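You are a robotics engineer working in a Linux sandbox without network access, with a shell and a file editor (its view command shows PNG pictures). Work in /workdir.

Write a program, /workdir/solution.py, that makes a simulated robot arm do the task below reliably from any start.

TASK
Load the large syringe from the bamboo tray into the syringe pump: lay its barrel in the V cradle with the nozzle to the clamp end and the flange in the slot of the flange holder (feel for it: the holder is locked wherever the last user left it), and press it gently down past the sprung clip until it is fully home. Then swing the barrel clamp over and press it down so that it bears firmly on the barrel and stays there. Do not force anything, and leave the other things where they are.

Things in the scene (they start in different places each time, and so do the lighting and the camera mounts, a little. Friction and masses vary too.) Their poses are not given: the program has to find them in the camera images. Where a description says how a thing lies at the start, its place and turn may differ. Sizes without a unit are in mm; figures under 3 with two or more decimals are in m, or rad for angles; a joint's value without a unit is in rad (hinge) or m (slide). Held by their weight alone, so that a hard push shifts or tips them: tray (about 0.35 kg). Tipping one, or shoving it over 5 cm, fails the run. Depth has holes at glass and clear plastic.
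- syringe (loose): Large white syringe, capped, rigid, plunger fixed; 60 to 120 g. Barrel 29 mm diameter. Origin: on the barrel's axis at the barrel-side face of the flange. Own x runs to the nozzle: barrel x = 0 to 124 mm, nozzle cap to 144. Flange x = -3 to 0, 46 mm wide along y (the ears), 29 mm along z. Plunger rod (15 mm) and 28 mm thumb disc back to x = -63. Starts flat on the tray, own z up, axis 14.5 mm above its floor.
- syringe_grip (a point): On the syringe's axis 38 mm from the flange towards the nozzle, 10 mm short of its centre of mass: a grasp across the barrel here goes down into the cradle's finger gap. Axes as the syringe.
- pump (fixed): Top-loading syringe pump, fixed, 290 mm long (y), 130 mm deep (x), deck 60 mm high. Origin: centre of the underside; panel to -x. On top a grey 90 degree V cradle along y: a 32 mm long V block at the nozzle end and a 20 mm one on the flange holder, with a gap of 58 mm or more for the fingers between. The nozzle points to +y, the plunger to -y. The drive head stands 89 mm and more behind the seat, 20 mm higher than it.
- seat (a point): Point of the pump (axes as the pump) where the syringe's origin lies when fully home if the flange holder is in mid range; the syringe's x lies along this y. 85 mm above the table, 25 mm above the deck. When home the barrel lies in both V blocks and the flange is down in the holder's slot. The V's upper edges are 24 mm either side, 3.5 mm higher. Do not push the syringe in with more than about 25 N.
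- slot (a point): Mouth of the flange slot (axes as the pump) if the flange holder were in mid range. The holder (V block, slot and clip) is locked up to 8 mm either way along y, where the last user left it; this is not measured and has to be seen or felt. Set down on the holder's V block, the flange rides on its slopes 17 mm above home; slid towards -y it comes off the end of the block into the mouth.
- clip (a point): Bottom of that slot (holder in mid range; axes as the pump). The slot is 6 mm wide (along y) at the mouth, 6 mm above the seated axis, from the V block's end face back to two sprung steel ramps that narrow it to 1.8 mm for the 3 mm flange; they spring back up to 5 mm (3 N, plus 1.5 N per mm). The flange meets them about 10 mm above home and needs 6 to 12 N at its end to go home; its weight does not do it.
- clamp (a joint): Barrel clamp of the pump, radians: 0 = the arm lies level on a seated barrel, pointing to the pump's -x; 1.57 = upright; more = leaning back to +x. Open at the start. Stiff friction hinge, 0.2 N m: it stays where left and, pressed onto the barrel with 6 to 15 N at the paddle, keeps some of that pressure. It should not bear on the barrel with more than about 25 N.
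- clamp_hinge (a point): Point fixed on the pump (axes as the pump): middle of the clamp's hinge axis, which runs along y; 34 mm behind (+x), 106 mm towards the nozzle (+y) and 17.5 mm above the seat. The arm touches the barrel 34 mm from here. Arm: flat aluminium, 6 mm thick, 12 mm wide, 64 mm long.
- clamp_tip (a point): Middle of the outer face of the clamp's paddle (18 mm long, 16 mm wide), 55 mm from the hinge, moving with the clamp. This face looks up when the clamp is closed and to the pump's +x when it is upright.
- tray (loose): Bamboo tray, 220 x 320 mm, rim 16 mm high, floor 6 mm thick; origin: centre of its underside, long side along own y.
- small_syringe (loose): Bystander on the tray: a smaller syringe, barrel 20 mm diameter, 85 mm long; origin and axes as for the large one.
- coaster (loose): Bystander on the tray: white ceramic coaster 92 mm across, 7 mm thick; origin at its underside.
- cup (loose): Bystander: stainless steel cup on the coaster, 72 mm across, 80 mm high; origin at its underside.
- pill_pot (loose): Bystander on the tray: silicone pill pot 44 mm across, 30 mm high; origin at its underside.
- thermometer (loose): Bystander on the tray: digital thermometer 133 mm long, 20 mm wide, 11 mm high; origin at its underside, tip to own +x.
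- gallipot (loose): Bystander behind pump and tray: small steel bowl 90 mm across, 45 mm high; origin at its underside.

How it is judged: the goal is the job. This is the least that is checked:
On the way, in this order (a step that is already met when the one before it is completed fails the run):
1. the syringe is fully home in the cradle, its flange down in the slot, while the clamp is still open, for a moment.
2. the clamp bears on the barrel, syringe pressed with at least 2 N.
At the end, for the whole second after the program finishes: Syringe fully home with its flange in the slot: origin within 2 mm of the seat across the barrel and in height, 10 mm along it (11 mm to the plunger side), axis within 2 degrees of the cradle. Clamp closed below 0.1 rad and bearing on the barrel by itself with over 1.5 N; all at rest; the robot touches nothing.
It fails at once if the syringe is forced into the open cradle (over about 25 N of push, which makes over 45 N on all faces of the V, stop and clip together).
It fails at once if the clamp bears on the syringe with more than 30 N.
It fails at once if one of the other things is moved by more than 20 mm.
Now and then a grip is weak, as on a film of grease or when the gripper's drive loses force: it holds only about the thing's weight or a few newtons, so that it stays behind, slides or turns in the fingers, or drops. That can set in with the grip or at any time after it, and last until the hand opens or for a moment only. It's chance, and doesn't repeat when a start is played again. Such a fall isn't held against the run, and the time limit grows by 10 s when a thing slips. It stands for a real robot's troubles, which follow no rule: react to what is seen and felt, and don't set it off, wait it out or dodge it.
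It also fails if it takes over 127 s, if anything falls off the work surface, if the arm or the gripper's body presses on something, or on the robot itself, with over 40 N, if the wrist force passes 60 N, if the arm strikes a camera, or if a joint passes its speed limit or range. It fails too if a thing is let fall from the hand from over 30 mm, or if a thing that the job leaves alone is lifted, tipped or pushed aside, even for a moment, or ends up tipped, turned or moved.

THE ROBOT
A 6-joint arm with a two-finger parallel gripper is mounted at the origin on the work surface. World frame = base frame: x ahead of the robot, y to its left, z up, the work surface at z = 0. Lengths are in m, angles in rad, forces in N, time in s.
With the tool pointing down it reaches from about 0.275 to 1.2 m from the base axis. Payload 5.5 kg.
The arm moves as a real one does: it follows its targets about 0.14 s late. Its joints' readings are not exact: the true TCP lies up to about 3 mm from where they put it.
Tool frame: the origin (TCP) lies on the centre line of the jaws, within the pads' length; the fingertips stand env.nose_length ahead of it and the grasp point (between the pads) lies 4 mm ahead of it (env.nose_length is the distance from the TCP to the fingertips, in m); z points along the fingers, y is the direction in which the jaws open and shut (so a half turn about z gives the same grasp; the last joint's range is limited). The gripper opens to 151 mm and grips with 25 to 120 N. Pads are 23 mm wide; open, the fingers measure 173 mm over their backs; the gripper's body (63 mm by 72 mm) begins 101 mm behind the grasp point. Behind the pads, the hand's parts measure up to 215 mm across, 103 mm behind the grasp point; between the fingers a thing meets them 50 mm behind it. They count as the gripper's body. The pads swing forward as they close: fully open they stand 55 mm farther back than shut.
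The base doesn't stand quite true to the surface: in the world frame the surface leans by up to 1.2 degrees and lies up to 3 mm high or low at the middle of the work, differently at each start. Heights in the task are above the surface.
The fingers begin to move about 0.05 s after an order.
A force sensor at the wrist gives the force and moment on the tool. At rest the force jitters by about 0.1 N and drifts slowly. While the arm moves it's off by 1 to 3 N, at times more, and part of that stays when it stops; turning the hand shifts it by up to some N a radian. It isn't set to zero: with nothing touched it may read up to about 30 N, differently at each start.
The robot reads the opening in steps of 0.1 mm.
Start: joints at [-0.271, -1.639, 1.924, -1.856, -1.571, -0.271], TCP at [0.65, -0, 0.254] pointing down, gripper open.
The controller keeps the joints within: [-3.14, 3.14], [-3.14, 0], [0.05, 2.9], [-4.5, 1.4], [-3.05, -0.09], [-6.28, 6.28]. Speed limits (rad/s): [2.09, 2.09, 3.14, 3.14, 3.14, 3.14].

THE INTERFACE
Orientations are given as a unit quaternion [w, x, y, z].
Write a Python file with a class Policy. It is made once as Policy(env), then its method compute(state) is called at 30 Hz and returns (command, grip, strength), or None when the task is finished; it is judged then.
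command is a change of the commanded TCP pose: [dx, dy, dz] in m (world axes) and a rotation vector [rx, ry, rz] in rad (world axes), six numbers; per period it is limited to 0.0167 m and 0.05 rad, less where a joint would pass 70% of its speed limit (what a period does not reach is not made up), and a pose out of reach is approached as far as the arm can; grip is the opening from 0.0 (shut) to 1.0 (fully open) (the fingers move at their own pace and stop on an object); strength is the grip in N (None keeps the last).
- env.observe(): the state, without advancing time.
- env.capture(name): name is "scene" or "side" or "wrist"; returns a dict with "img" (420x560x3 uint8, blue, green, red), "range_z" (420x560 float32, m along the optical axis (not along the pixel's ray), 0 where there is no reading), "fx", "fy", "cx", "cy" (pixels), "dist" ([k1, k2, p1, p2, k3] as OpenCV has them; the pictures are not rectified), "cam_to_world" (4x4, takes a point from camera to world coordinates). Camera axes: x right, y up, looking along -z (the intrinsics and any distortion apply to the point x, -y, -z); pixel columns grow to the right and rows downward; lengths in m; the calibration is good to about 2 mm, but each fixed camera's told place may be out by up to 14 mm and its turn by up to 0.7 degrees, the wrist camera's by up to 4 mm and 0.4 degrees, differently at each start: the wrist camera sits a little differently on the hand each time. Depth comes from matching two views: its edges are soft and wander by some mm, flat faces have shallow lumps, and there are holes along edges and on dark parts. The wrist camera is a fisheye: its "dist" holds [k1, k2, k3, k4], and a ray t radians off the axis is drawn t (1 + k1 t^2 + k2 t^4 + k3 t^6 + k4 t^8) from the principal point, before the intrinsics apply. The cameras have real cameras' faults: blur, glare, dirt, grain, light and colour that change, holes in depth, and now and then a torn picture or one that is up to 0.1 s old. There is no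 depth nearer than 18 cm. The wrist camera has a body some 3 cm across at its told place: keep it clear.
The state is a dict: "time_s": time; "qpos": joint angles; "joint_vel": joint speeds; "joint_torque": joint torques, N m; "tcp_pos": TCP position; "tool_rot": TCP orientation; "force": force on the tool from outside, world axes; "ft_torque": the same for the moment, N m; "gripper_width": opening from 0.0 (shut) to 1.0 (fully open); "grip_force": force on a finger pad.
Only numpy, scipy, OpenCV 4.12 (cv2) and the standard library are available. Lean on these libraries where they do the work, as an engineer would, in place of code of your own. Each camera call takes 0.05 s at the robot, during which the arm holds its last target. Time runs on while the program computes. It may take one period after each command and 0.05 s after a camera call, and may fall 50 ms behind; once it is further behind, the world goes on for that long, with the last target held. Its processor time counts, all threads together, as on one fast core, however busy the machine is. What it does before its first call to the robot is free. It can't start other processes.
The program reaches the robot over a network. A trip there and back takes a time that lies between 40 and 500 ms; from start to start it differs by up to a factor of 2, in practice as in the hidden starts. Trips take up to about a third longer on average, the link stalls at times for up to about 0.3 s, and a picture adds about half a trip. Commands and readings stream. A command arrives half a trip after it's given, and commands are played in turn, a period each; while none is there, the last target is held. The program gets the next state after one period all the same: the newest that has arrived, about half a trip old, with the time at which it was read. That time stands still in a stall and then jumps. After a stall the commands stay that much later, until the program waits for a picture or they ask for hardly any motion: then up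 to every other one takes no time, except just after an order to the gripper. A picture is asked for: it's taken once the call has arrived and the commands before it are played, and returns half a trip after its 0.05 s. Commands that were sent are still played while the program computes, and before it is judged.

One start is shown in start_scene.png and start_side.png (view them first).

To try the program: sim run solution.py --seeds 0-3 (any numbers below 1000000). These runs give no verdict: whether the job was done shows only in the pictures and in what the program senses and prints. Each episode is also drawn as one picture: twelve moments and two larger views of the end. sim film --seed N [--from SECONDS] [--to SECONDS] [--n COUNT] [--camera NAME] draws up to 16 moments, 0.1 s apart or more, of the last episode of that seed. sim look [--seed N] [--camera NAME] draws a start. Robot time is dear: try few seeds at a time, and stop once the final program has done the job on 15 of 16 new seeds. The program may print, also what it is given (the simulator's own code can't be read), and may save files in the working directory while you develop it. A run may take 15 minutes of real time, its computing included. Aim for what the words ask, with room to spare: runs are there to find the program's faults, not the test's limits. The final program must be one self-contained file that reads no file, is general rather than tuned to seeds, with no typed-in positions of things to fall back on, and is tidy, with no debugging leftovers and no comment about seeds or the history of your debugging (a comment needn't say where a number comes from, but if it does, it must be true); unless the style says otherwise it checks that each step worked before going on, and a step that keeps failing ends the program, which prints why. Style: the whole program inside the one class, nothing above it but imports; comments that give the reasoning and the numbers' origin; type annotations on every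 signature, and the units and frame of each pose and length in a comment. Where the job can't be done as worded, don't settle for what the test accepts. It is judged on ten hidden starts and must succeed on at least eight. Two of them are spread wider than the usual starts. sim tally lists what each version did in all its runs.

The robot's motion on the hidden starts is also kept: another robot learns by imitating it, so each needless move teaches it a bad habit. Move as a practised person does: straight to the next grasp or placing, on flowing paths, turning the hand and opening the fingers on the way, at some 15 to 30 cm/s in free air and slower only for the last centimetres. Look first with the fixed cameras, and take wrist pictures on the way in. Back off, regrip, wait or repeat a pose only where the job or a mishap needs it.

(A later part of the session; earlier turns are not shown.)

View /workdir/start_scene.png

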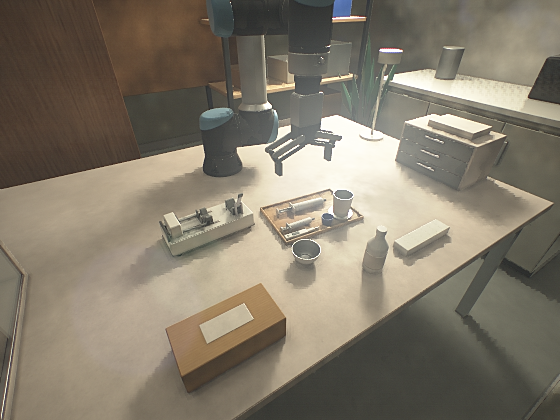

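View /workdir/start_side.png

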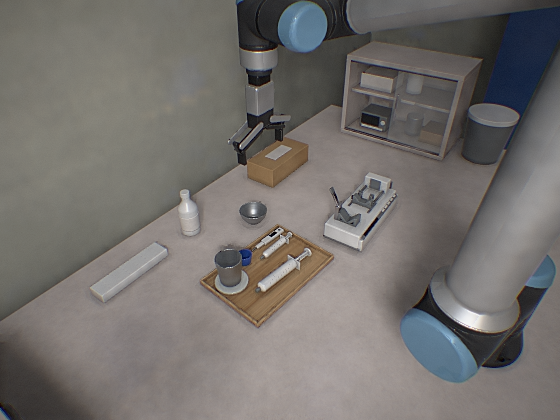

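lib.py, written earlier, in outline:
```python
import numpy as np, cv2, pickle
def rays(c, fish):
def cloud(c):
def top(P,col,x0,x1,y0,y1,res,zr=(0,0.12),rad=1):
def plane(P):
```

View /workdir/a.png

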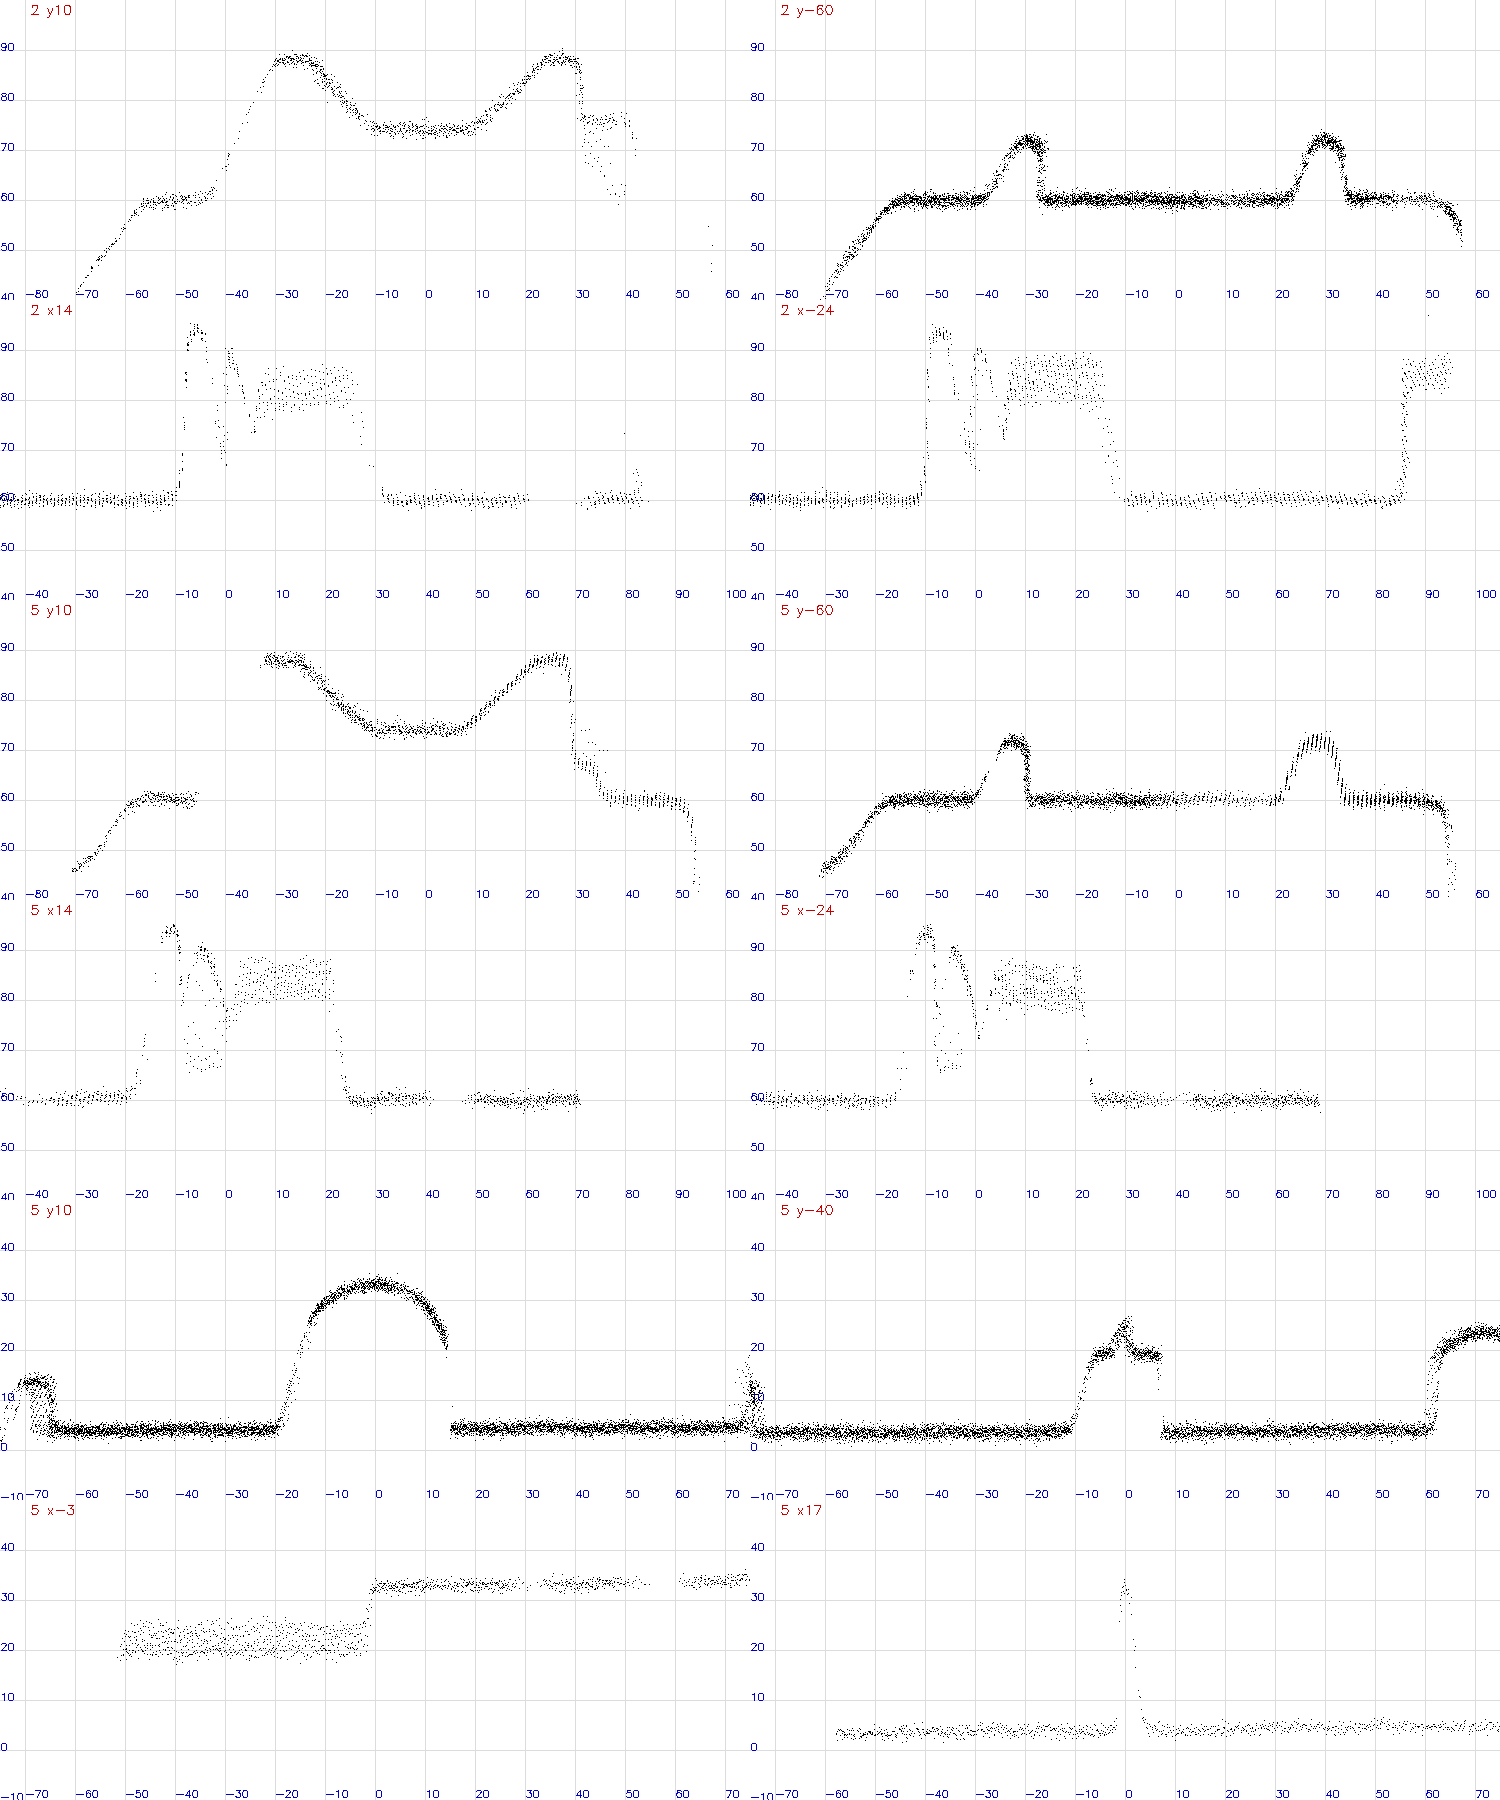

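```bash
cd /workdir; cat > v4.py <<'E'
from lib import *
from scipy.spatial.transform import Rotation as R
log,pics=pickle.load(open('data/p1.pkl','rb'))
L=[pics[0],pics[6]]+[(d['wrist'],d['st']) for d in (pickle.load(open(f'data/p0_{i}.pkl','rb')) for i in (0,3))]
r=[]
for c,st in L:
    P,m=cloud(c);Q=1000*R.from_quat(st['tool_rot'],scalar_first=True).inv().apply(P[m]-st['tcp_pos'])
    Q=Q[(Q[:,2]<35)]
    r.append(np.hstack([scat(Q[:,[1,2]],(-100,100),(-50,35),5,'y z %.1f'%(st['gripper_width']*151)),scat(Q[:,[0,2]],(-40,40),(-50,35),5,'x z'),scat(Q[:,[1,0]],(10,90),(-45,40),5,'y x')]))
cv2.imwrite('a.png',np.vstack(r))
E
python3 v4.py
```

View /workdir/a.png

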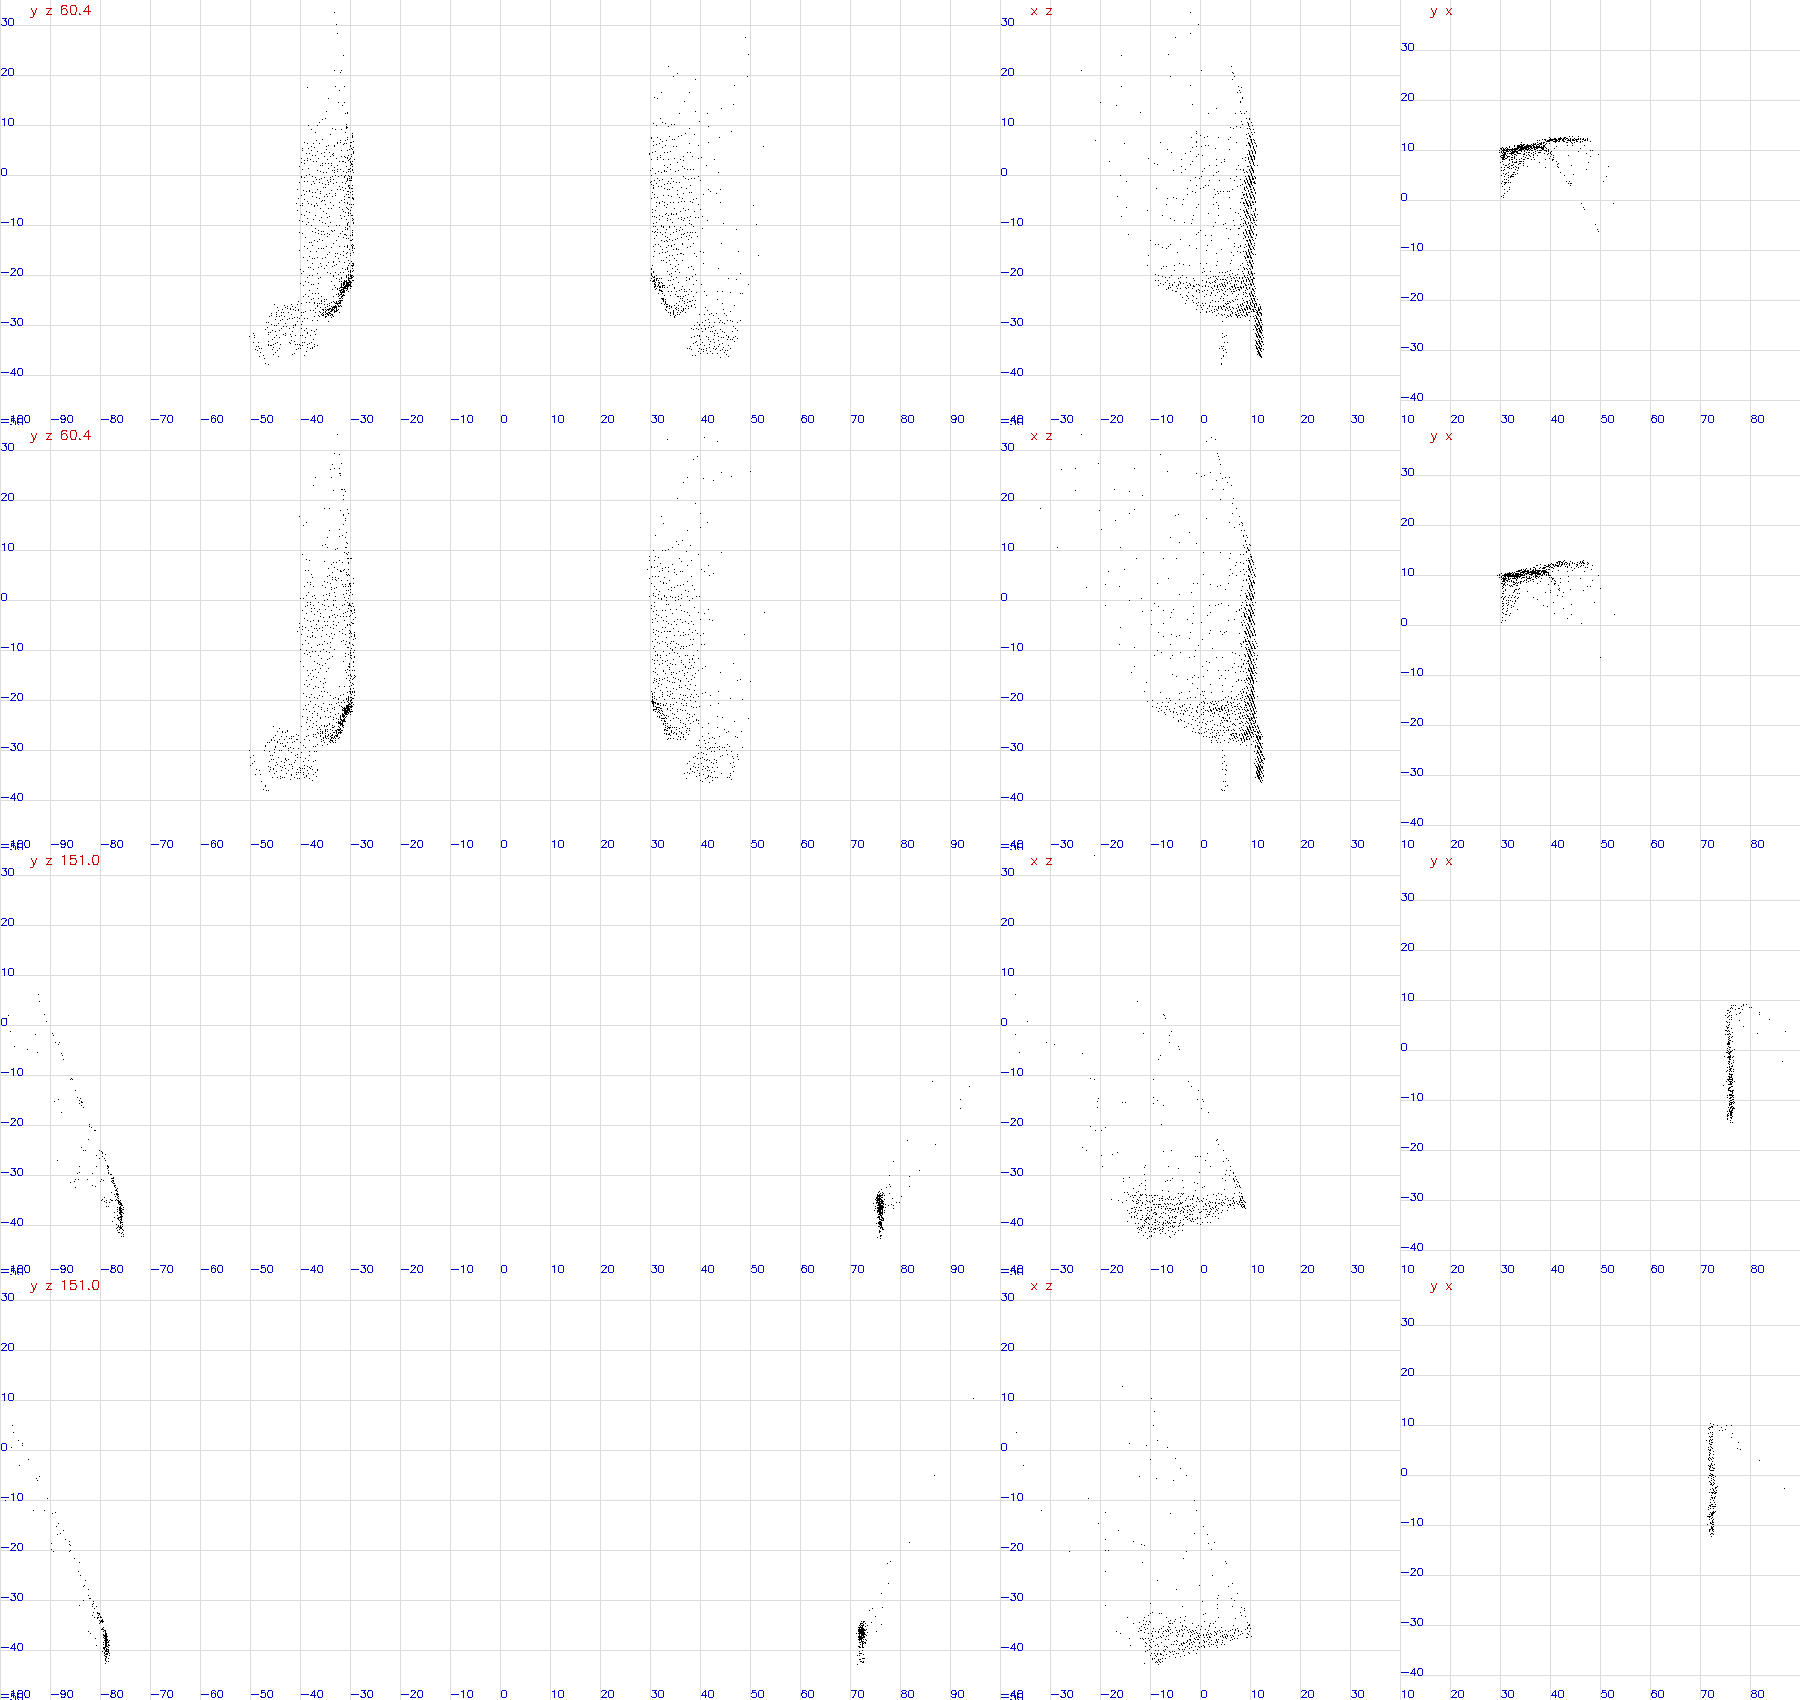

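```bash
cd /workdir; cat > core.py <<'E'
from collections.abc import Callable, Generator
from typing import Any

import cv2
import numpy as np
from scipy.interpolate import BSpline
from scipy.ndimage import map_coordinates
from scipy.optimize import least_squares
from scipy.spatial import cKDTree
from scipy.spatial.transform import Rotation


class Policy:
    RATE = 30.0
    UP = np.array([0.0, 0.0, 1.0])
    RADIUS = 14.5

    def __init__(self, env: Any) -> None:
        self.env = env
        self.rays = {}
        self.rng = np.random.default_rng(0)
        self.syringe_model = self._bake(self._syringe_shape, (-80, -40, -40), (160, 40, 40))
        self.body_model = self._bake(self._body_shape, (-100, -165, -85), (85, 180, 40))
        self.holder_model = self._bake(self._holder_shape, (-55, -40, -40), (55, 45, 30))
        self.pump_stencils = self._stencils(self.body_model, 85.0, 6.0, 10, (30, 76, 118), 30)
        self.syringe_stencils = self._stencils(self.syringe_model, 20.5, 5.0, 10, (13, 23, 48), 22)

    # ---- geometry
    @staticmethod
    def _pose(pos, rot=None):
        pose = np.eye(4)
        pose[:3, 3] = pos
        if rot is not None:
            pose[:3, :3] = rot
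        return pose

    @staticmethod
    def _turn(rotvec):
        return cv2.Rodrigues(np.asarray(rotvec, float))[0]

    @staticmethod
    def _axes(x, z):
        x = x / np.linalg.norm(x)
        y = np.cross(z, x)
        y /= np.linalg.norm(y)
        return np.column_stack([x, y, np.cross(x, y)])

    @staticmethod
    def _into(pose, points):
        return (points - pose[:3, 3]) @ pose[:3, :3]

    @staticmethod
    def _from(pose, points):
        return np.asarray(points, float) @ pose[:3, :3].T + pose[:3, 3]

    # ---- models
    @staticmethod
    def _slab(v, lo, hi):
        return np.maximum(lo - v, v - hi)

    @staticmethod
    def _meet(*sides):
        sides = np.array(np.broadcast_arrays(*sides))
        return np.linalg.norm(np.maximum(sides, 0), axis=0) + np.minimum(sides.max(axis=0), 0)

    def _syringe_shape(self, x, y, z):
        meet, slab, r = self._meet, self._slab, np.hypot(y, z)
        return np.minimum.reduce([
            meet(slab(x, -1, 124), r - self.RADIUS),
            meet(slab(x, 120, 144), r - 5),
            meet(slab(x, -3, 0), abs(y) - 23, abs(z) - 14.5),
            meet(slab(x, -62, 0), abs(y) - 7.5, abs(z) - 1),
            meet(slab(x, -62, 0), abs(y) - 1, abs(z) - 7.5),
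            meet(slab(x, -63, -60), r - 14)])

    def _v_block(self, x, y, z, start, end, floor):
        groove = np.minimum((z + 20.5 - abs(x)) / np.sqrt(2), z - floor)
        return self._meet(abs(x) - 31, self._slab(y, start, end), self._slab(z, -30, 3.5), groove)

    def _body_shape(self, x, y, z):
        meet, slab = self._meet, self._slab
        return np.minimum.reduce([
            meet(slab(x, -73, 57), slab(y, -139, 151), z + 25, (z + 25 - 1.3 * (x + 58)) / 1.64),
            meet(np.hypot(abs(x) - 30, z + 17) - 4, slab(y, -135, 0)),
            meet(abs(x) - 40, slab(y, -123, -89), slab(z, -30, 20)),
            meet(abs(x) - 41, slab(y, -138, -131), slab(z, -30, 0)),
            self._v_block(x, y, z, 86, 118, -20)])

    def _holder_shape(self, x, y, z):
        meet, slab = self._meet, self._slab
        return np.minimum.reduce([
            self._v_block(x, y, z, 0, 20, -11),
            meet(abs(x) - 35, slab(y, -16, 20), slab(z, -30, -18)),
            meet(slab(abs(x), 13, 26), slab(y, -15.5, -10.5), slab(z, -30, 9)),
            meet(slab(abs(x), 13, 23), slab(z, -8, 6), abs(y + 0.3 * z + 5) - 0.8)])

    @staticmethod
    def _bake(shape, lo, hi):
        grid = np.meshgrid(*[np.arange(a, b + 1, dtype=np.float32) for a, b in zip(lo, hi)], indexing="ij", sparse=True)
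        return shape(*grid).astype(np.float32), np.array(lo, float)

    @staticmethod
    def _distance(model, points):
        field, corner = model
        return map_coordinates(field, np.moveaxis(points - corner, -1, 0), order=1, mode="nearest")

    def _stencils(self, model, lift, cell, step, levels, margin):
        field, corner = model
        top = np.where(field <= 0, np.arange(field.shape[2]) + corner[2] + lift, 0).max(axis=2)
        half = int((np.abs(np.argwhere(top > 0) + corner[:2]).max() + 1.5 * margin) / cell)
        x, y = np.mgrid[-half:half + 1, -half:half + 1] * cell
        disc = cv2.getStructuringElement(cv2.MORPH_ELLIPSE, (2 * margin + 1,) * 2)
        top = np.pad(top, margin).astype(np.float32)
        region = cv2.dilate((top > 0).astype(np.uint8), disc) > 0
        layers = []
        for level in levels:
            above, below = top > level, region & (top <= level)
            layers.append(above / max(above.sum(), 1) - below / below.sum())
        layers = cv2.blur(np.dstack(layers).astype(np.float32), (int(cell),) * 2) * cell ** 2
        stencils = {}
        for yaw in np.radians(np.arange(0, 360, step)):
            u = np.cos(yaw) * x + np.sin(yaw) * y - corner[0] + margin
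            v = np.cos(yaw) * y - np.sin(yaw) * x - corner[1] + margin
            stencils[yaw] = cv2.remap(layers, v.astype(np.float32), u.astype(np.float32), cv2.INTER_LINEAR)
        return {"cell": cell, "levels": np.array(levels), "lift": lift, "turned": stencils}

    # ---- seeing
    def _cloud(self, name):
        shot = self.env.capture(name)
        depth = shot["range_z"] * 1000
        if name not in self.rays:
            matrix = np.array([[shot["fx"], 0, shot["cx"]], [0, shot["fy"], shot["cy"]], [0, 0, 1]])
            pixels = np.indices(depth.shape, np.float32)[::-1].reshape(2, -1).T[:, None].copy()
            undistort = cv2.fisheye.undistortPoints if name == "wrist" else cv2.undistortPoints
            flat = undistort(pixels, matrix, np.array(shot["dist"], float)).reshape(*depth.shape, 2)
            self.rays[name] = np.dstack([flat[..., 0], -flat[..., 1], -np.ones_like(depth)])
        camera = np.array(shot["cam_to_world"], float)
        camera[:3, 3] *= 1000
        return cv2.transform(self.rays[name] * np.where(depth > 0, depth, np.nan)[..., None], camera[:3])

    def _table(self, cloud):
        points = cloud[::4, ::4].reshape(-1, 3)
        points = points[(abs(points[:, 0] - 600) < 350) & (abs(points[:, 1]) < 600) & (abs(points[:, 2]) < 40)]
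        terms = np.c_[points[:, :2], np.ones(len(points))]
        near = np.ones(len(points), bool)
        for band in (20, 12, 8, 5, 4, 4):
            plane = np.linalg.lstsq(terms[near], points[near, 2], rcond=None)[0]
            near = abs(terms @ plane - points[:, 2]) < band
        return plane

    def _survey(self):
        views = []
        for name in ("side", "scene"):
            cloud = self._cloud(name)
            plane = self._table(cloud)
            points = cloud[(abs(cloud[..., 0] - 550) < 400) & (abs(cloud[..., 1]) < 600) & (cloud[..., 2] < 190)]
            points[:, 2] -= points[:, :2] @ plane[:2] + plane[2]
            views.append(points)
        return views

    def _locate(self, views, stencils):
        cell, corner = stencils["cell"], np.array([150.0, -600.0])
        size = (int(800 / cell) + 1, int(1200 / cell) + 1)
        yaws = list(stencils["turned"])
        scores = []
        for points in views:
            index = np.ravel_multi_index(np.rint((points[:, :2] - corner) / cell).astype(int).T, size)
            count, total = (cv2.GaussianBlur(np.bincount(index, w, size[0] * size[1]).reshape(size).astype(np.float32), (3, 3), 0.5) for w in (None, points[:, 2]))
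            height = total / np.maximum(count, 1e-3)
            signs = (np.clip((height[..., None] - stencils["levels"]) / 4, -1, 1) * (count > 0.1)[..., None]).astype(np.float32)
            pad = len(stencils["turned"][0]) // 2
            signs = np.pad(signs, ((pad, pad), (pad, pad), (0, 0)))
            scores.append(np.array([cv2.matchTemplate(signs, s, cv2.TM_CCORR) for s in stencils["turned"].values()]))
        slack = round(15 / cell)
        both = sum(np.array([cv2.dilate(s, np.ones((2 * slack + 1,) * 2)) for s in score]) for score in scores)
        turn, i, j = np.unravel_index(both.argmax(), both.shape)
        i, j = max(i - slack, 0), max(j - slack, 0)
        windows = [score[turn, i:i + 2 * slack + 1, j:j + 2 * slack + 1] for score in scores]
        peak = np.mean([np.unravel_index(w.argmax(), w.shape) for w in windows], axis=0) + (i, j)
        before, best, after = (both[(turn + k) % len(yaws)].max() for k in (-1, 0, 1))
        yaw = yaws[turn] + yaws[1] * (after - before) / (2 * (2 * best - before - after) + 1e-9)
        self.dbg = both.max(axis=(1, 2)) / 2
        return self._pose([*(corner + cell * peak), stencils["lift"]], self._turn(yaw * self.UP)), best / len(views)
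E
cat > t0.py <<'E'
from lib import *
import time,core
np.set_printoptions(precision=2,suppress=True,linewidth=200)
class E:
    def capture(s,n): return s.d[n]
e=E();t=time.time();p=core.Policy(e);print(time.time()-t);cv2.setNumThreads(1)
for i in range(6):
    e.d=pickle.load(open(f'data/p0_{i}.pkl','rb'));p.rays={}
    t=time.process_time();v=p._survey();print('survey',time.process_time()-t)
    for s in (p.pump_stencils,p.syringe_stencils):
        t=time.process_time();T,sc=p._locate(v,s);print(i,T[:3,3],np.degrees(np.arctan2(T[1,0],T[0,0])).round(1),sc,round(time.process_time()-t,2),np.roll(p.dbg,-p.dbg.argmax())[[0,1,2,3,9,17,18,19,27,35]])
E
python3 t0.py
```

```text
2.7751948833465576
survey 0.06843357999999977
0 [450. 198.  85.] -12.4 3.42739 0.55 [3.43 2.8  2.36 2.17 1.75 2.82 2.84 2.42 1.94 3.2 ]
0 [ 540.  -227.5   20.5] 87.8 3.4535208 0.67 [3.45 2.74 2.16 1.97 1.87 2.9  3.12 2.77 1.85 3.18]
survey 0.06226597700000003
1 [ 531. -114.   85.] -1.5 3.4610577 0.49 [3.46 3.09 2.71 2.35 1.88 2.72 2.84 2.55 1.73 3.26]
1 [450.  222.5  20.5] 80.5 3.4758031 0.65 [3.48 2.99 2.5  2.18 1.91 2.71 3.14 2.96 1.89 2.88]
survey 0.06400743900000005
2 [408. 261.  85.] -14.6 3.3009672 0.55 [3.3  2.64 2.27 2.13 1.71 2.93 2.77 2.34 1.94 3.27]
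2 [ 495.  -255.    20.5] 99.5 3.604669 0.76 [3.6  2.97 2.27 2.11 1.87 2.86 3.33 2.95 1.89 3.09]
survey 0.06638732099999967
3 [ 492. -207.   85.] 9.6 3.6719704 0.51 [3.67 3.17 2.72 2.43 1.98 2.81 3.07 2.68 1.73 3.24]
3 [465.  110.   20.5] 91.1 3.4380674 0.74 [3.44 3.02 2.32 2.09 1.96 2.61 3.15 2.95 2.18 2.81]
survey 0.0652961560000005
4 [ 471. -213.   85.] -9.9 3.541665 0.55 [3.54 3.19 2.7  2.34 1.89 2.73 2.99 2.75 1.8  3.17]
4 [410.  122.5  20.5] 88.9 3.3935304 0.68 [3.39 2.75 2.23 2.29 1.99 2.72 3.05 2.73 2.07 2.98]
survey 0.0731157619999987
5 [417. 294.  85.] -12.5 3.455684 0.6 [3.46 2.81 2.41 2.16 1.79 2.87 2.9  2.48 1.93 3.24]
5 [ 365.  -250.    20.5] 68.9 3.2889426 0.71 [3.29 2.78 2.37 2.06 1.92 2.72 2.99 2.77 1.96 2.96]
```

```bash
cd /workdir; python3 - <<'E'
s=open('core.py').read()
s=s.replace("from scipy.interpolate","from scipy import fft\nfrom scipy.interpolate")
a=s.index("        half = int((np.abs");b=s.index("        disc =")
s=s[:a]+"""        size = [fft.next_fast_len(int(span / cell), True) for span in self.MAP_SPAN]
        x, y = np.meshgrid(*[fft.fftfreq(n, 1 / n) * cell for n in size], indexing="ij")
"""+s[b:]
s=s.replace("    RADIUS = 14.5\n","    RADIUS = 14.5\n    MAP_CORNER = np.array([150.0, -600.0])\n    MAP_SPAN = (950, 1350)\n")
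a=s.index("        stencils = {}");b=s.index("    # ---- seeing")
s=s[:a]+"""        yaws, turned = np.radians(np.arange(0, 360, step)), []
        for yaw in yaws:
            u = np.cos(yaw) * x + np.sin(yaw) * y - corner[0] + margin
            v = np.cos(yaw) * y - np.sin(yaw) * x - corner[1] + margin
            turned.append(cv2.remap(layers, v.astype(np.float32), u.astype(np.float32), cv2.INTER_LINEAR))
        return {"cell": cell, "size": size, "levels": np.array(levels), "lift": lift, "yaws": yaws,
                "spectra": fft.rfft2(np.moveaxis(turned, 3, 1)).conj()}

"""+s[b:]
a=s.index('        cell, corner = stencils["cell"]');b=s.index("        scores = []")
s=s[:a]+"""        cell, size, yaws, corner = stencils["cell"], stencils["size"], stencils["yaws"], self.MAP_CORNER
"""+s[b:]
a=s.index('            signs = (np.clip');b=s.index("        slack =")
s=s[:a]+"""            signs = np.clip((height - stencils["levels"][:, None, None]) / 4, -1, 1) * (count > 0.1)
            scores.append(fft.irfft2((stencils["spectra"] * fft.rfft2(signs.astype(np.float32))).sum(axis=1), size))
"""+s[b:]
s+='''
    def _sample(self, points, count):
        return points[self.rng.permutation(len(points))[:count]]

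    def _moved(self, pose, change):
        return pose @ self._pose(change[:3], self._turn(np.asarray(change[3:6]) / 100))

    def _match(self, model, points, reach):
        return np.maximum(1 - abs(self._distance(model, points)) / reach, 0).sum(axis=-1)

    def _fit_syringe(self, points, pose, doubt):
        for reach, scale in ((5, 1.5), (3, 0.7)):
            local = self._into(pose, points)
            local = local[abs(self._distance(self.syringe_model, local)) < reach]
            ends = (local[:, 0] < 4) & (local[:, 0] > -7)
            local = np.vstack([self._sample(local[ends], 600), self._sample(local[~ends], 1400)])
            def errors(change):
                return np.r_[self._distance(self.syringe_model, self._into(self._moved(np.eye(4), change), local)), change / doubt]
            pose = self._moved(pose, least_squares(errors, np.zeros(6), loss="cauchy", f_scale=scale, max_nfev=15, diff_step=None, ftol=1e-4).x)
        return pose

    def _support(self, points, pose):
        local = self._into(pose, points)
        on = local[abs(self._distance(self.syringe_model, local)) < 1.5]
        return len(np.unique(np.floor(on[:, :2] / 3) @ [1000, 1])) * 9

    def _lying_syringe(self, cloud, plane):
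        valid = np.isfinite(cloud[..., 0])
        weight = cv2.GaussianBlur(valid.astype(np.float32), (0, 0), 1.5)
        smooth = (cv2.GaussianBlur(np.nan_to_num(cloud), (0, 0), 1.5) / np.maximum(weight, 1e-3)[..., None])[::2, ::2]
        normals = np.cross(np.gradient(smooth, axis=0), np.gradient(smooth, axis=1))
        normals /= np.linalg.norm(normals, axis=2, keepdims=True) + 1e-9
        height = smooth[..., 2] - smooth[..., :2] @ plane[:2] - plane[2]
        keep = (weight[::2, ::2] > 0.9) & (height > 18) & (height < 140) & (normals[..., 2] > 0.4)
        votes = smooth[keep] - self.RADIUS * normals[keep]
        points = cloud[valid]
        points = points[points[:, 2] - points[:, :2] @ plane[:2] - plane[2] > 12]
        if len(votes) < 100:
            return np.eye(4), 0
        crowd = cKDTree(votes).query_ball_point(votes, 2.5, return_length=True)
        votes = votes[np.argsort(-crowd)[:500]]
        best = (np.eye(4), 0)
        for _ in range(3):
            if len(votes) < 30:
                break
            a, b = votes[self.rng.integers(len(votes), size=(2, 150))]
            length = np.linalg.norm(b - a, axis=1, keepdims=True)
            off = np.linalg.norm(np.cross(votes - a[:, None], ((b - a) / (length + 1e-6))[:, None]), axis=2)
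            on = (off < 2) & (length > 15) & (length < 124) & (np.linalg.norm(votes - (a + b)[:, None] / 2, axis=2) < 80)
            on = on[on.sum(axis=1).argmax()]
            if on.sum() < 20:
                break
            line = cv2.fitLine(votes[on].astype(np.float32), cv2.DIST_HUBER, 0, 0.01, 0.01).ravel().astype(float)
            votes = votes[~on]
            near = points[np.linalg.norm(np.cross(points - line[3:], line[:3]), axis=1) < 28]
            few, shifts = self._sample(near, 1500), np.arange(-124.0, 1, 1.5)
            options = []
            for sign in (1, -1):
                pose = self._pose(line[3:], self._axes(sign * line[:3], self.UP))
                match = self._match(self.syringe_model, self._into(pose, few) - shifts[:, None, None] * [1, 0, 0], 2.5)
                options.append((match.max(), self._moved(pose, [shifts[match.argmax()], 0, 0, 0, 0, 0])))
            pose = max(options, key=lambda option: option[0])[1]
            pose = self._fit_syringe(near, pose, np.array([10, 10, 10, 5, 10, 10]))
            support = self._support(near, pose)
            if support > best[1]:
                best = (pose, support)
            if support > 2500:
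                break
        return best

    def _fit_pump(self, cloud, plane, seat, holder):
        normal = np.r_[-plane[:2], 1]
        normal /= np.linalg.norm(normal)
        seat = self._pose([*seat[:2, 3], plane @ [*seat[:2, 3], 1] + 85], self._axes(np.cross(seat[:3, 1], normal), normal))
        points = cloud[np.isfinite(cloud[..., 0])]
        local = self._into(seat, points)
        points = points[(abs(local[:, 0]) < 105) & (abs(local[:, 1]) < 170) & (local[:, 2] < 26)]
        def distance(local, holder):
            return np.minimum.reduce([self._distance(self.body_model, local), self._distance(self.holder_model, local - [0, holder, 0]), local[..., 2] + 85])
        few = self._into(seat, self._sample(points, 700))
        for axis, span in ((0, 30), (1, 30), (0, 6)):
            shifts = np.arange(-span, span + 1, 2.0)[:, None] * np.eye(3)[axis]
            shift = shifts[np.minimum(abs(distance(few - shifts[:, None], holder)), 6).sum(axis=1).argmin()]
            few, seat = few - shift, self._moved(seat, np.r_[shift, 0, 0, 0])
        for scale in (2.5, 0.8):
            local = self._into(seat, points)
            local = local[local[:, 2] > -45]
            by_holder = (abs(local[:, 0]) < 38) & (abs(local[:, 1] - 2) < 32)
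            shifts = np.arange(-12, 12.1, 1.0)
            few = self._sample(local[by_holder], 700)
            holder = shifts[np.argmin([np.minimum(abs(distance(few, s)), 4).sum() for s in shifts])]
            local = np.vstack([self._sample(local[by_holder], 1500), self._sample(local[~by_holder], 2500)])
            def errors(change):
                return np.r_[distance(self._into(self._moved(np.eye(4), change), local), holder + change[6]), change / 5]
            fit = least_squares(errors, np.zeros(7), loss="cauchy", f_scale=scale, max_nfev=12, ftol=1e-4)
            seat, holder = self._moved(seat, fit.x), holder + fit.x[6]
        return seat, holder, np.mean(abs(fit.fun) < 1.5)
'''
open('core.py','w').write(s)
E
python3 t0.py
cat > t1.py <<'E'
from lib import *
import time,core
from scipy.spatial.transform import Rotation as R
np.set_printoptions(precision=2,suppress=True,linewidth=200)
class E:
    def capture(s,n): return s.d
e=E();p=core.Policy(e);cv2.setNumThreads(1)
log,pics=pickle.load(open('data/p1.pkl','rb'))
def sh(T): return T[:3,3],R.from_matrix(T[:3,:3]).as_euler('ZYX',degrees=True)
for k in range(8):
    e.d=pics[k][0];t=time.process_time();c=p._cloud('wrist');pl=p._table(c)
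    T,s=p._lying_syringe(c,pl);print(k,*sh(T),s,round(time.process_time()-t,2))
    if k<6:
      for dx,dy,a in((0,0,0),(18,-15,3),(-18,18,-4)):
        t=time.process_time();T,h,q=p._fit_pump(c,pl,p._pose([408+dx,261+dy,85],p._turn([0,0,np.radians(-14+a)])),0);print('   pump',*sh(T),round(h,2),p._from(T,[0,h,0]),q,round(time.process_time()-t,2))
E
python3 t1.py
```

```text
3.098878860473633
survey 0.07618808600000015
0 [450. 198.  85.] -12.4 3.42739 0.07 [3.43 2.8  2.36 2.17 1.75 2.82 2.84 2.42 1.94 3.21]
0 [ 540.  -227.5   20.5] 87.8 3.4535208 0.09 [3.45 2.74 2.16 1.97 1.87 2.9  3.12 2.77 1.85 3.18]
survey 0.0673298400000002
1 [ 531. -114.   85.] -1.5 3.4610577 0.06 [3.46 3.09 2.71 2.35 1.88 2.72 2.84 2.55 1.73 3.26]
1 [450.  222.5  20.5] 80.5 3.475803 0.09 [3.48 2.99 2.5  2.18 1.91 2.71 3.14 2.96 1.89 2.88]
survey 0.07399357599999945
2 [408. 261.  85.] -14.6 3.3009672 0.07 [3.3  2.64 2.27 2.13 1.71 2.93 2.77 2.34 1.94 3.27]
2 [ 495.  -255.    20.5] 99.5 3.6046686 0.09 [3.6  2.97 2.27 2.11 1.87 2.86 3.33 2.95 1.89 3.09]
survey 0.0713444860000001
3 [ 492. -207.   85.] 9.6 3.6719706 0.07 [3.67 3.17 2.72 2.43 1.98 2.81 3.07 2.68 1.73 3.24]
3 [465.  110.   20.5] 91.1 3.4380677 0.11 [3.44 3.02 2.32 2.09 1.96 2.61 3.15 2.95 2.18 2.81]
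survey 0.07392298600000036
4 [ 471. -213.   85.] -9.9 3.5416648 0.08 [3.54 3.19 2.7  2.34 1.89 2.73 2.99 2.75 1.8  3.17]
4 [410.  122.5  20.5] 88.9 3.39353 0.1 [3.39 2.75 2.23 2.29 1.99 2.72 3.05 2.73 2.07 2.98]
survey 0.06878179699999976
5 [417. 294.  85.] -12.5 3.4556842 0.08 [3.46 2.81 2.41 2.16 1.79 2.88 2.9  2.48 1.93 3.24]
5 [ 365.  -250.    20.5] 68.9 3.2889423 0.09 [3.29 2.78 2.37 2.06 1.92 2.72 2.99 2.77 1.96 2.96]
0 [449.79 242.61  55.01] [-103.34    1.04    0.25] 3159 0.23
   pump [408.2  260.59  93.3 ] [-13.47  -0.36   0.87] 6.22 [409.65 266.64  93.39] 0.8684801597204892 0.76
   pump [408.29 261.1   93.23] [-13.58  -0.27   0.84] 5.74 [409.64 266.68  93.32] 0.8572498128275517 0.95
   pump [408.45 260.38  93.29] [-13.67  -0.28   0.88] 6.36 [409.96 266.56  93.39] 0.8682305964562016 0.93
1 [341.43 189.97  53.19] [77.61 -0.62 -0.11] 3312 0.66
   pump [408.07 260.63  93.1 ] [-13.68  -0.3    0.86] 6.34 [409.57 266.79  93.19] 0.8919391065635138 0.83
   pump [407.62 260.87  93.19] [-13.28  -0.38   0.9 ] 6.39 [409.09 267.09  93.29] 0.8849513351634639 0.88
   pump [408.29 260.59  93.12] [-13.95  -0.32   0.82] 6.46 [409.85 266.85  93.21] 0.8891939106563513 0.98
2 [370.07 308.93  54.35] [-103.76    0.45    1.29] 3636 0.33
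   pump [409.54 263.83  93.01] [-13.73  -0.3    0.82] 2.88 [410.22 266.62  93.05] 0.8649862740204642 0.93
   pump [409.45 263.24  92.98] [-13.43  -0.33   0.83] 3.54 [410.27 266.69  93.03] 0.877464437234839 0.94
   pump [409.03 262.13  92.94] [-13.64  -0.3    0.83] 4.61 [410.12 266.61  93.  ] 0.879460943349139 1.04
3 [450.7 254.1  55.2] [76.99 -0.79  3.65] 3393 0.3
   pump [405.57 258.86  93.8 ] [-13.6    0.47   0.87] 6.82 [407.18 265.49  93.9 ] 0.8420264537060145 0.86
   pump [405.44 258.66  93.7 ] [-13.57   0.23   0.84] 6.88 [407.05 265.35  93.8 ] 0.841277763913152 1.07
   pump [405.6  258.84  93.68] [-13.7    0.27   0.92] 6.46 [407.13 265.11  93.78] 0.8465185924631894 1.14
4 [461.68 302.36  56.16] [-104.04    0.83    0.01] 3213 0.3
   pump [405.04 258.89  94.08] [-13.43   0.21   0.91] 6.45 [406.54 265.16  94.18] 0.8619915148490143 0.88
   pump [404.93 258.88  94.1 ] [-13.48   0.19   0.91] 6.63 [406.48 265.32  94.21] 0.8587471924132768 0.88
   pump [404.97 258.81  94.12] [-13.44   0.28   0.9 ] 6.81 [406.55 265.43  94.23] 0.8682305964562016 1.0
5 [372.66 328.95  55.68] [-103.2     0.49    0.52] 3753 0.28
   pump [407.29 258.44  93.65] [-13.53   0.25   0.46] 4.73 [408.39 263.03  93.68] 0.8812078861991515 1.06
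   pump [406.92 257.36  93.62] [-13.28   0.24   0.48] 5.82 [408.26 263.02  93.67] 0.874968804591964 1.01
   pump [407.36 258.49  93.62] [-13.73   0.22   0.51] 4.52 [408.44 262.87  93.66] 0.8866982780134764 0.99
6 [ 500.29 -251.96   23.04] [98.49 -0.57 -0.16] 4887 0.28
7 [ 499.41 -252.88   23.16] [97.89 -0.49 -0.26] 4068 0.26
```

```bash
cd /workdir; python3 - <<'E'
s=open('core.py').read()
s=s.replace("""            local = np.vstack([self._sample(local[by_holder], 1500), self._sample(local[~by_holder], 2500)])
""","""            flat = (abs(local[:, 2] + 25) < 2) & (distance(local + 6 * self.UP, holder) > 4)
            local = np.vstack([self._sample(local[group], count) for group, count in ((flat, 250), (by_holder & ~flat, 1200), (~by_holder & ~flat, 1500))])[::stride]
""").replace("for scale in (2.5, 0.8):","for scale, stride in ((2.5, 4), (0.8, 1)):").replace("max_nfev=12, ftol=1e-4","max_nfev=8, ftol=1e-3")
s=s.replace("""        on = local[abs(self._distance(self.syringe_model, local)) < 1.5]
        return len(np.unique(np.floor(on[:, :2] / 3) @ [1000, 1])) * 9
""","""        distance = self._distance(self.syringe_model, local)
        beside = (distance > 3) & (distance < 12) & (local[:, 2] > 0) & (local[:, 0] > 5)
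        on, off = (len(np.unique(np.floor(local[group, :2] / 3) @ [1000, 1])) * 9 for group in (abs(distance) < 1.5, beside))
        return on - 2 * off
""")
s=s.replace("""        self.rays = {}
""","""        self.rays = {}
        self.goal = None
        self.opening, self.strength = 151.0, 60.0
        self.camera_error = np.zeros(3)
        self.steps = self._job()
""")
s+='''
    def _read(self, state):
        self.tcp = self._pose(1000 * np.asarray(state["tcp_pos"]), Rotation.from_quat(np.roll(state["tool_rot"], -1)).as_matrix())
        self.force = np.asarray(state["force"], float)
        self.width = 151 * state["gripper_width"]
        self.state = state

    def compute(self, state):
        self._read(state)
        if self.goal is None:
            self.goal = self.tcp
        try:
            goal = next(self.steps)
        except StopIteration:
            return None
        command = np.r_[(goal[:3, 3] - self.goal[:3, 3]) / 1000, Rotation.from_matrix(goal[:3, :3] @ self.goal[:3, :3].T).as_rotvec()]
        self.goal = goal
        return command, self.opening / 151, self.strength

    def _hold(self, seconds):
        for _ in range(round(seconds * self.RATE)):
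            yield self.goal

    def _travel(self, end, via=(), speed=300.0):
        start = self.goal
        corners = np.array([start[:3, 3], *via, end[:3, 3]])
        degree = min(len(corners) - 1, 2)
        knots = np.r_[[0] * degree, np.linspace(0, 1, len(corners) - degree + 1), [1] * degree]
        path = BSpline(knots, corners, degree)(np.linspace(0, 1, 200))
        along = np.r_[0, np.cumsum(np.linalg.norm(np.diff(path, axis=0), axis=1))]
        turn = Rotation.from_matrix(end[:3, :3] @ start[:3, :3].T).as_rotvec()
        seconds = max(1.5 * along[-1] / speed, 1.5 * np.linalg.norm(turn) / 1.3, np.sqrt(6 * along[-1] / 700), 0.1)
        for t in np.linspace(0, 1, int(seconds * self.RATE) + 2)[1:]:
            done = t * t * (3 - 2 * t)
            yield self._pose([np.interp(done * along[-1], along, c) for c in path.T], self._turn(done * turn) @ start[:3, :3])

    def _look(self):
        yield from self._hold(0.25)
        cloud = self._cloud("wrist")
        self._read(self.env.observe())
        return cloud

    def _fingers(self, cloud):
        local = self._into(self.tcp, cloud[np.isfinite(cloud[..., 0])])
        local = local[(abs(local[:, 0]) < 20) & (abs(local[:, 2] + 12) < 20) & (abs(abs(local[:, 1]) - self.width / 2 - 5) < 13)]
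        sides = [local[sign * local[:, 1] > 0] * [1, sign, 1] for sign in (1, -1)]
        inner = [np.percentile(side[side[:, 2] > -12, 1], 8) for side in sides]
        pads = np.vstack([side[side[:, 1] < edge + 8] - [0, edge, 0] for side, edge in zip(sides, inner)])
        front = np.median(pads[(pads[:, 2] > -10) & (pads[:, 1] > 2), 0])
        shoulder = np.median(pads[(pads[:, 2] < -10) & (pads[:, 1] < 2.0) & (pads[:, 0] < front - 3), 2])
        return np.array([front, (inner[0] - inner[1]) / 2, shoulder])

    def _held_syringe(self, cloud, pose):
        points = cloud[np.isfinite(cloud[..., 0])]
        local = self._into(self.tcp, points)
        points = points[(local[:, 0] > 16) & (local[:, 0] < 130) & (abs(local[:, 1]) < 30) & (local[:, 2] < 60)]
        return self._fit_syringe(points, pose, np.array([10, 10, 10, 5, 10, 2])), points

    def _job(self):
        views = self._survey()
        syringe, _ = self._locate(views, self.syringe_stencils)
        seat, _ = self._locate(views, self.pump_stencils)
        hand = self._pose([38, 0, 10], np.diag([-1.0, 1, -1]))
        self.opening = 52
        yield from self._travel(syringe @ self._pose([15, 0, 115]) @ hand)
        cloud = yield from self._look()
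        plane = self._table(cloud)
        syringe, support = self._lying_syringe(cloud, plane)
        print("fingers", self._fingers(cloud), support)
        target = syringe @ hand
        yield from self._travel(target, [self._from(syringe, [38, 0, 60])])
        yield from self._hold(0.1)
        self.opening = 0
        yield from self._hold(0.8)
        print("width", self.width, self.state["grip_force"])
        target = seat @ self._pose([0, 15, 105], self._turn(np.pi / 2 * self.UP)) @ hand
        yield from self._travel(target, [np.r_[self.goal[:2, 3], 200]])
        cloud = yield from self._look()
        plane = self._table(cloud)
        held, pts = self._held_syringe(cloud, self.tcp @ np.linalg.inv(hand))
        seat, holder, q = self._fit_pump(cloud, plane, seat, 0)
        hand = np.linalg.inv(held) @ self.tcp
        print("hand", hand[:3, 3], Rotation.from_matrix(hand[:3, :3] @ np.diag([-1.0, 1, -1])).as_rotvec(degrees=True), self._support(pts, held), "holder", holder, q)
        self.home = seat @ self._pose([0, holder, 0])
        def at(x, y, z):
            return self.home @ self._pose([x, y, z], self._turn(np.pi / 2 * self.UP)) @ hand
        self.ref = at(0, 0, 0)
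        yield from self._travel(at(0, -1.5, 26), [at(0, -1.5, 60)[:3, 3]])
        yield from self._look()
        zero = self.force
        z = 26
        while z > -4 and np.linalg.norm(self.force - zero) < (12 if z > 10 else 15):
            z -= (2.5 if z > 3 else 1) / 30
            yield at(0, np.interp(z, [8, 14], [0, -1.5]), z)
        yield from self._hold(0.8)
        self.opening = 50
        yield from self._hold(0.6)
        yield from self._travel(at(0, 0, 60))
        self.opening = 0
        yield from self._travel(at(70, 70, 115))
        yield from self._look()
'''
open('core.py','w').write(s)
E
cat > hook.py <<'E'

import pickle as _pk, sys as _sys, time as _tm
_Base = Policy
class Policy(_Base):
    def __init__(s, env):
        s.log=[]; s.pics=[]; s.tag=None
        outer=s
        class W:
            nose_length=env.nose_length
            def observe(w): return env.observe()
            def capture(w,n):
                c=env.capture(n); outer.pics.append((n,c,env.observe())); return c
        np.set_printoptions(precision=2,suppress=True,linewidth=200)
        super().__init__(W())
    def compute(s, st):
        if s.tag is None:
            s.tag='%04d'%int(abs(st['force'][0]*1e6)%10000); print('TAG',s.tag)
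        try: r=super().compute(st)
        except Exception:
            import traceback; print(traceback.format_exc()); r=None
        g=s.steps; names=[]
        while g is not None and getattr(g,'gi_frame',None) is not None:
            names.append(g.gi_code.co_name); g=g.gi_yieldfrom
        s.log.append(dict(st=st,goal=s.goal,open=s.opening,ph='/'.join(names),home=getattr(s,'home',None),ref=getattr(s,'ref',None),hand=getattr(s,'hand',None)))
        if r is None: _pk.dump((s.log,s.pics),open(f'data/r_{s.tag}.pkl','wb'))
        return r
E
python3 t1.py; cat core.py hook.py > dev.py; time sim run dev.py --seeds 0-2
```

```text
0 [449.79 242.61  55.01] [-103.34    1.04    0.25] 1161 0.77
   pump [408.7  260.65  93.21] [-13.83  -0.32   0.83] 6.01 [410.13 266.48  93.3 ] 0.8417314846127832 0.56
   pump [407.21 260.99  93.56] [-12.52  -0.31   1.08] 6.27 [408.57 267.12  93.68] 0.8045316198850186 0.61
   pump [408.86 261.52  93.3 ] [-14.    -0.26   0.93] 4.9 [410.04 266.27  93.37] 0.8177206628339533 0.61
1 [341.34 190.04  53.18] [77.48 -0.64 -0.94] 819 1.0
   pump [408.18 260.82  93.04] [-13.84  -0.45   0.8 ] 6.24 [409.67 266.88  93.13] 0.8687859316875212 0.53
   pump [407.67 260.98  93.07] [-13.33  -0.47   0.85] 6.03 [409.06 266.84  93.16] 0.8613459587419682 0.59
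   pump [409.35 261.17  93.2 ] [-14.79  -0.18   0.92] 5.6 [410.78 266.59  93.29] 0.835306053432533 0.66
2 [370.69 309.48  54.55] [-104.42    0.76   -0.07] 576 0.84
   pump [409.19 263.49  92.92] [-13.64  -0.61   0.8 ] 3.42 [410.   266.82  92.96] 0.8140006763611769 0.44
   pump [409.09 262.66  92.88] [-13.35  -0.51   0.74] 3.85 [409.98 266.4   92.93] 0.8146770375380453 0.64
   pump [409.2  262.42  92.96] [-13.65  -0.3    0.78] 4.24 [410.2  266.54  93.01] 0.8214406493067298 0.61
3 [449.39 249.15  55.27] [-103.99    0.88   -2.95] 1161 0.75
   pump [405.45 258.58  93.66] [-13.65   0.26   0.88] 6.82 [407.06 265.2   93.76] 0.8123097734190058 0.47
   pump [405.6  258.63  93.74] [-13.49   0.42   0.92] 6.6 [407.14 265.05  93.85] 0.8129861345958742 0.56
   pump [405.73 259.24  93.77] [-13.71   0.44   0.92] 6.06 [407.17 265.13  93.86] 0.8075752451809266 0.62
4 [457.2  288.23  56.17] [-103.2     0.83   -0.31] 369 0.77
   pump [404.95 258.62  94.08] [-13.45   0.28   0.93] 6.82 [406.54 265.25  94.19] 0.8454514710855597 0.53
   pump [404.98 258.93  94.12] [-13.42   0.19   0.92] 6.49 [406.48 265.24  94.23] 0.8410551234359148 0.59
   pump [405.04 259.14  94.08] [-13.45   0.21   0.95] 6.07 [406.46 265.04  94.18] 0.8271897193101116 0.51
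5 [368.22 328.31  55.91] [-7.94  0.46  1.34] 135 0.77
   pump [407.22 258.41  93.55] [-13.84   0.01   0.58] 4.71 [408.35 262.98  93.6 ] 0.8160297598917822 0.44
   pump [406.96 258.24  93.44] [-13.39   0.     0.45] 5.01 [408.12 263.12  93.48] 0.8112952316537031 0.63
   pump [407.35 258.22  93.55] [-13.83   0.05   0.63] 4.58 [408.44 262.66  93.6 ] 0.8231315522489009 0.69
6 [ 500.46 -252.72   23.02] [98.54 -0.6   0.38] 4455 0.25
7 [ 499.44 -252.91   23.16] [97.93 -0.45 -0.67] 3807 0.28
seed 0: ran (32.92 s, 0.31 s of it while the program computed)
  peaks (forces smoothed over 0.04 s; joint_speed as a share of its limit): {'wrist_N': 16.24, 'joint_speed': 0.31}
  printed:
    TAG 3680
    fingers [ 10.57   0.31 -19.96] 4923
    width 25.00912466843501 61.47553760558367
    hand [38.  0. 10.] [-0. -0.  0.] 0 holder 5.215488100495793 0.818735204599256
seed 1: ran (28.07 s, 0.33 s of it while the program computed)
  peaks (forces smoothed over 0.04 s; joint_speed as a share of its limit): {'wrist_N': 23.43, 'joint_speed': 0.47}
  printed:
    TAG 7462
    fingers [ 11.2   -3.04 -19.44] 4563
    width 25.121273209549074 60.4331436753273
    hand [37.79  3.32 11.1 ] [-0.22 -0.03 -0.15] 2043 holder -2.6660269349968155 0.7490700033818058
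seed 2: ran (28.36 s, 0.38 s of it while the program computed)
  peaks (forces smoothed over 0.04 s; joint_speed as a share of its limit): {'wrist_N': 24.2, 'joint_speed': 0.32}
  printed:
    TAG 0013
    fingers [  9.67   0.41 -17.7 ] 5004
    width 25.45771883289125 60.133869498968124
    hand [38.23 -0.21 10.68] [ 0.1  -0.16  0.22] 2151 holder 2.8283388784192875 0.7619208657423064
seed 0 drawn, picture: /workdir/pics/film_10_0.png
seed 1 drawn, picture: /workdir/pics/film_10_1.png
seed 2 drawn, picture: /workdir/pics/film_10_2.png
3 run

real	1m21.555s
user	0m0.045s
sys	0m0.017s
```

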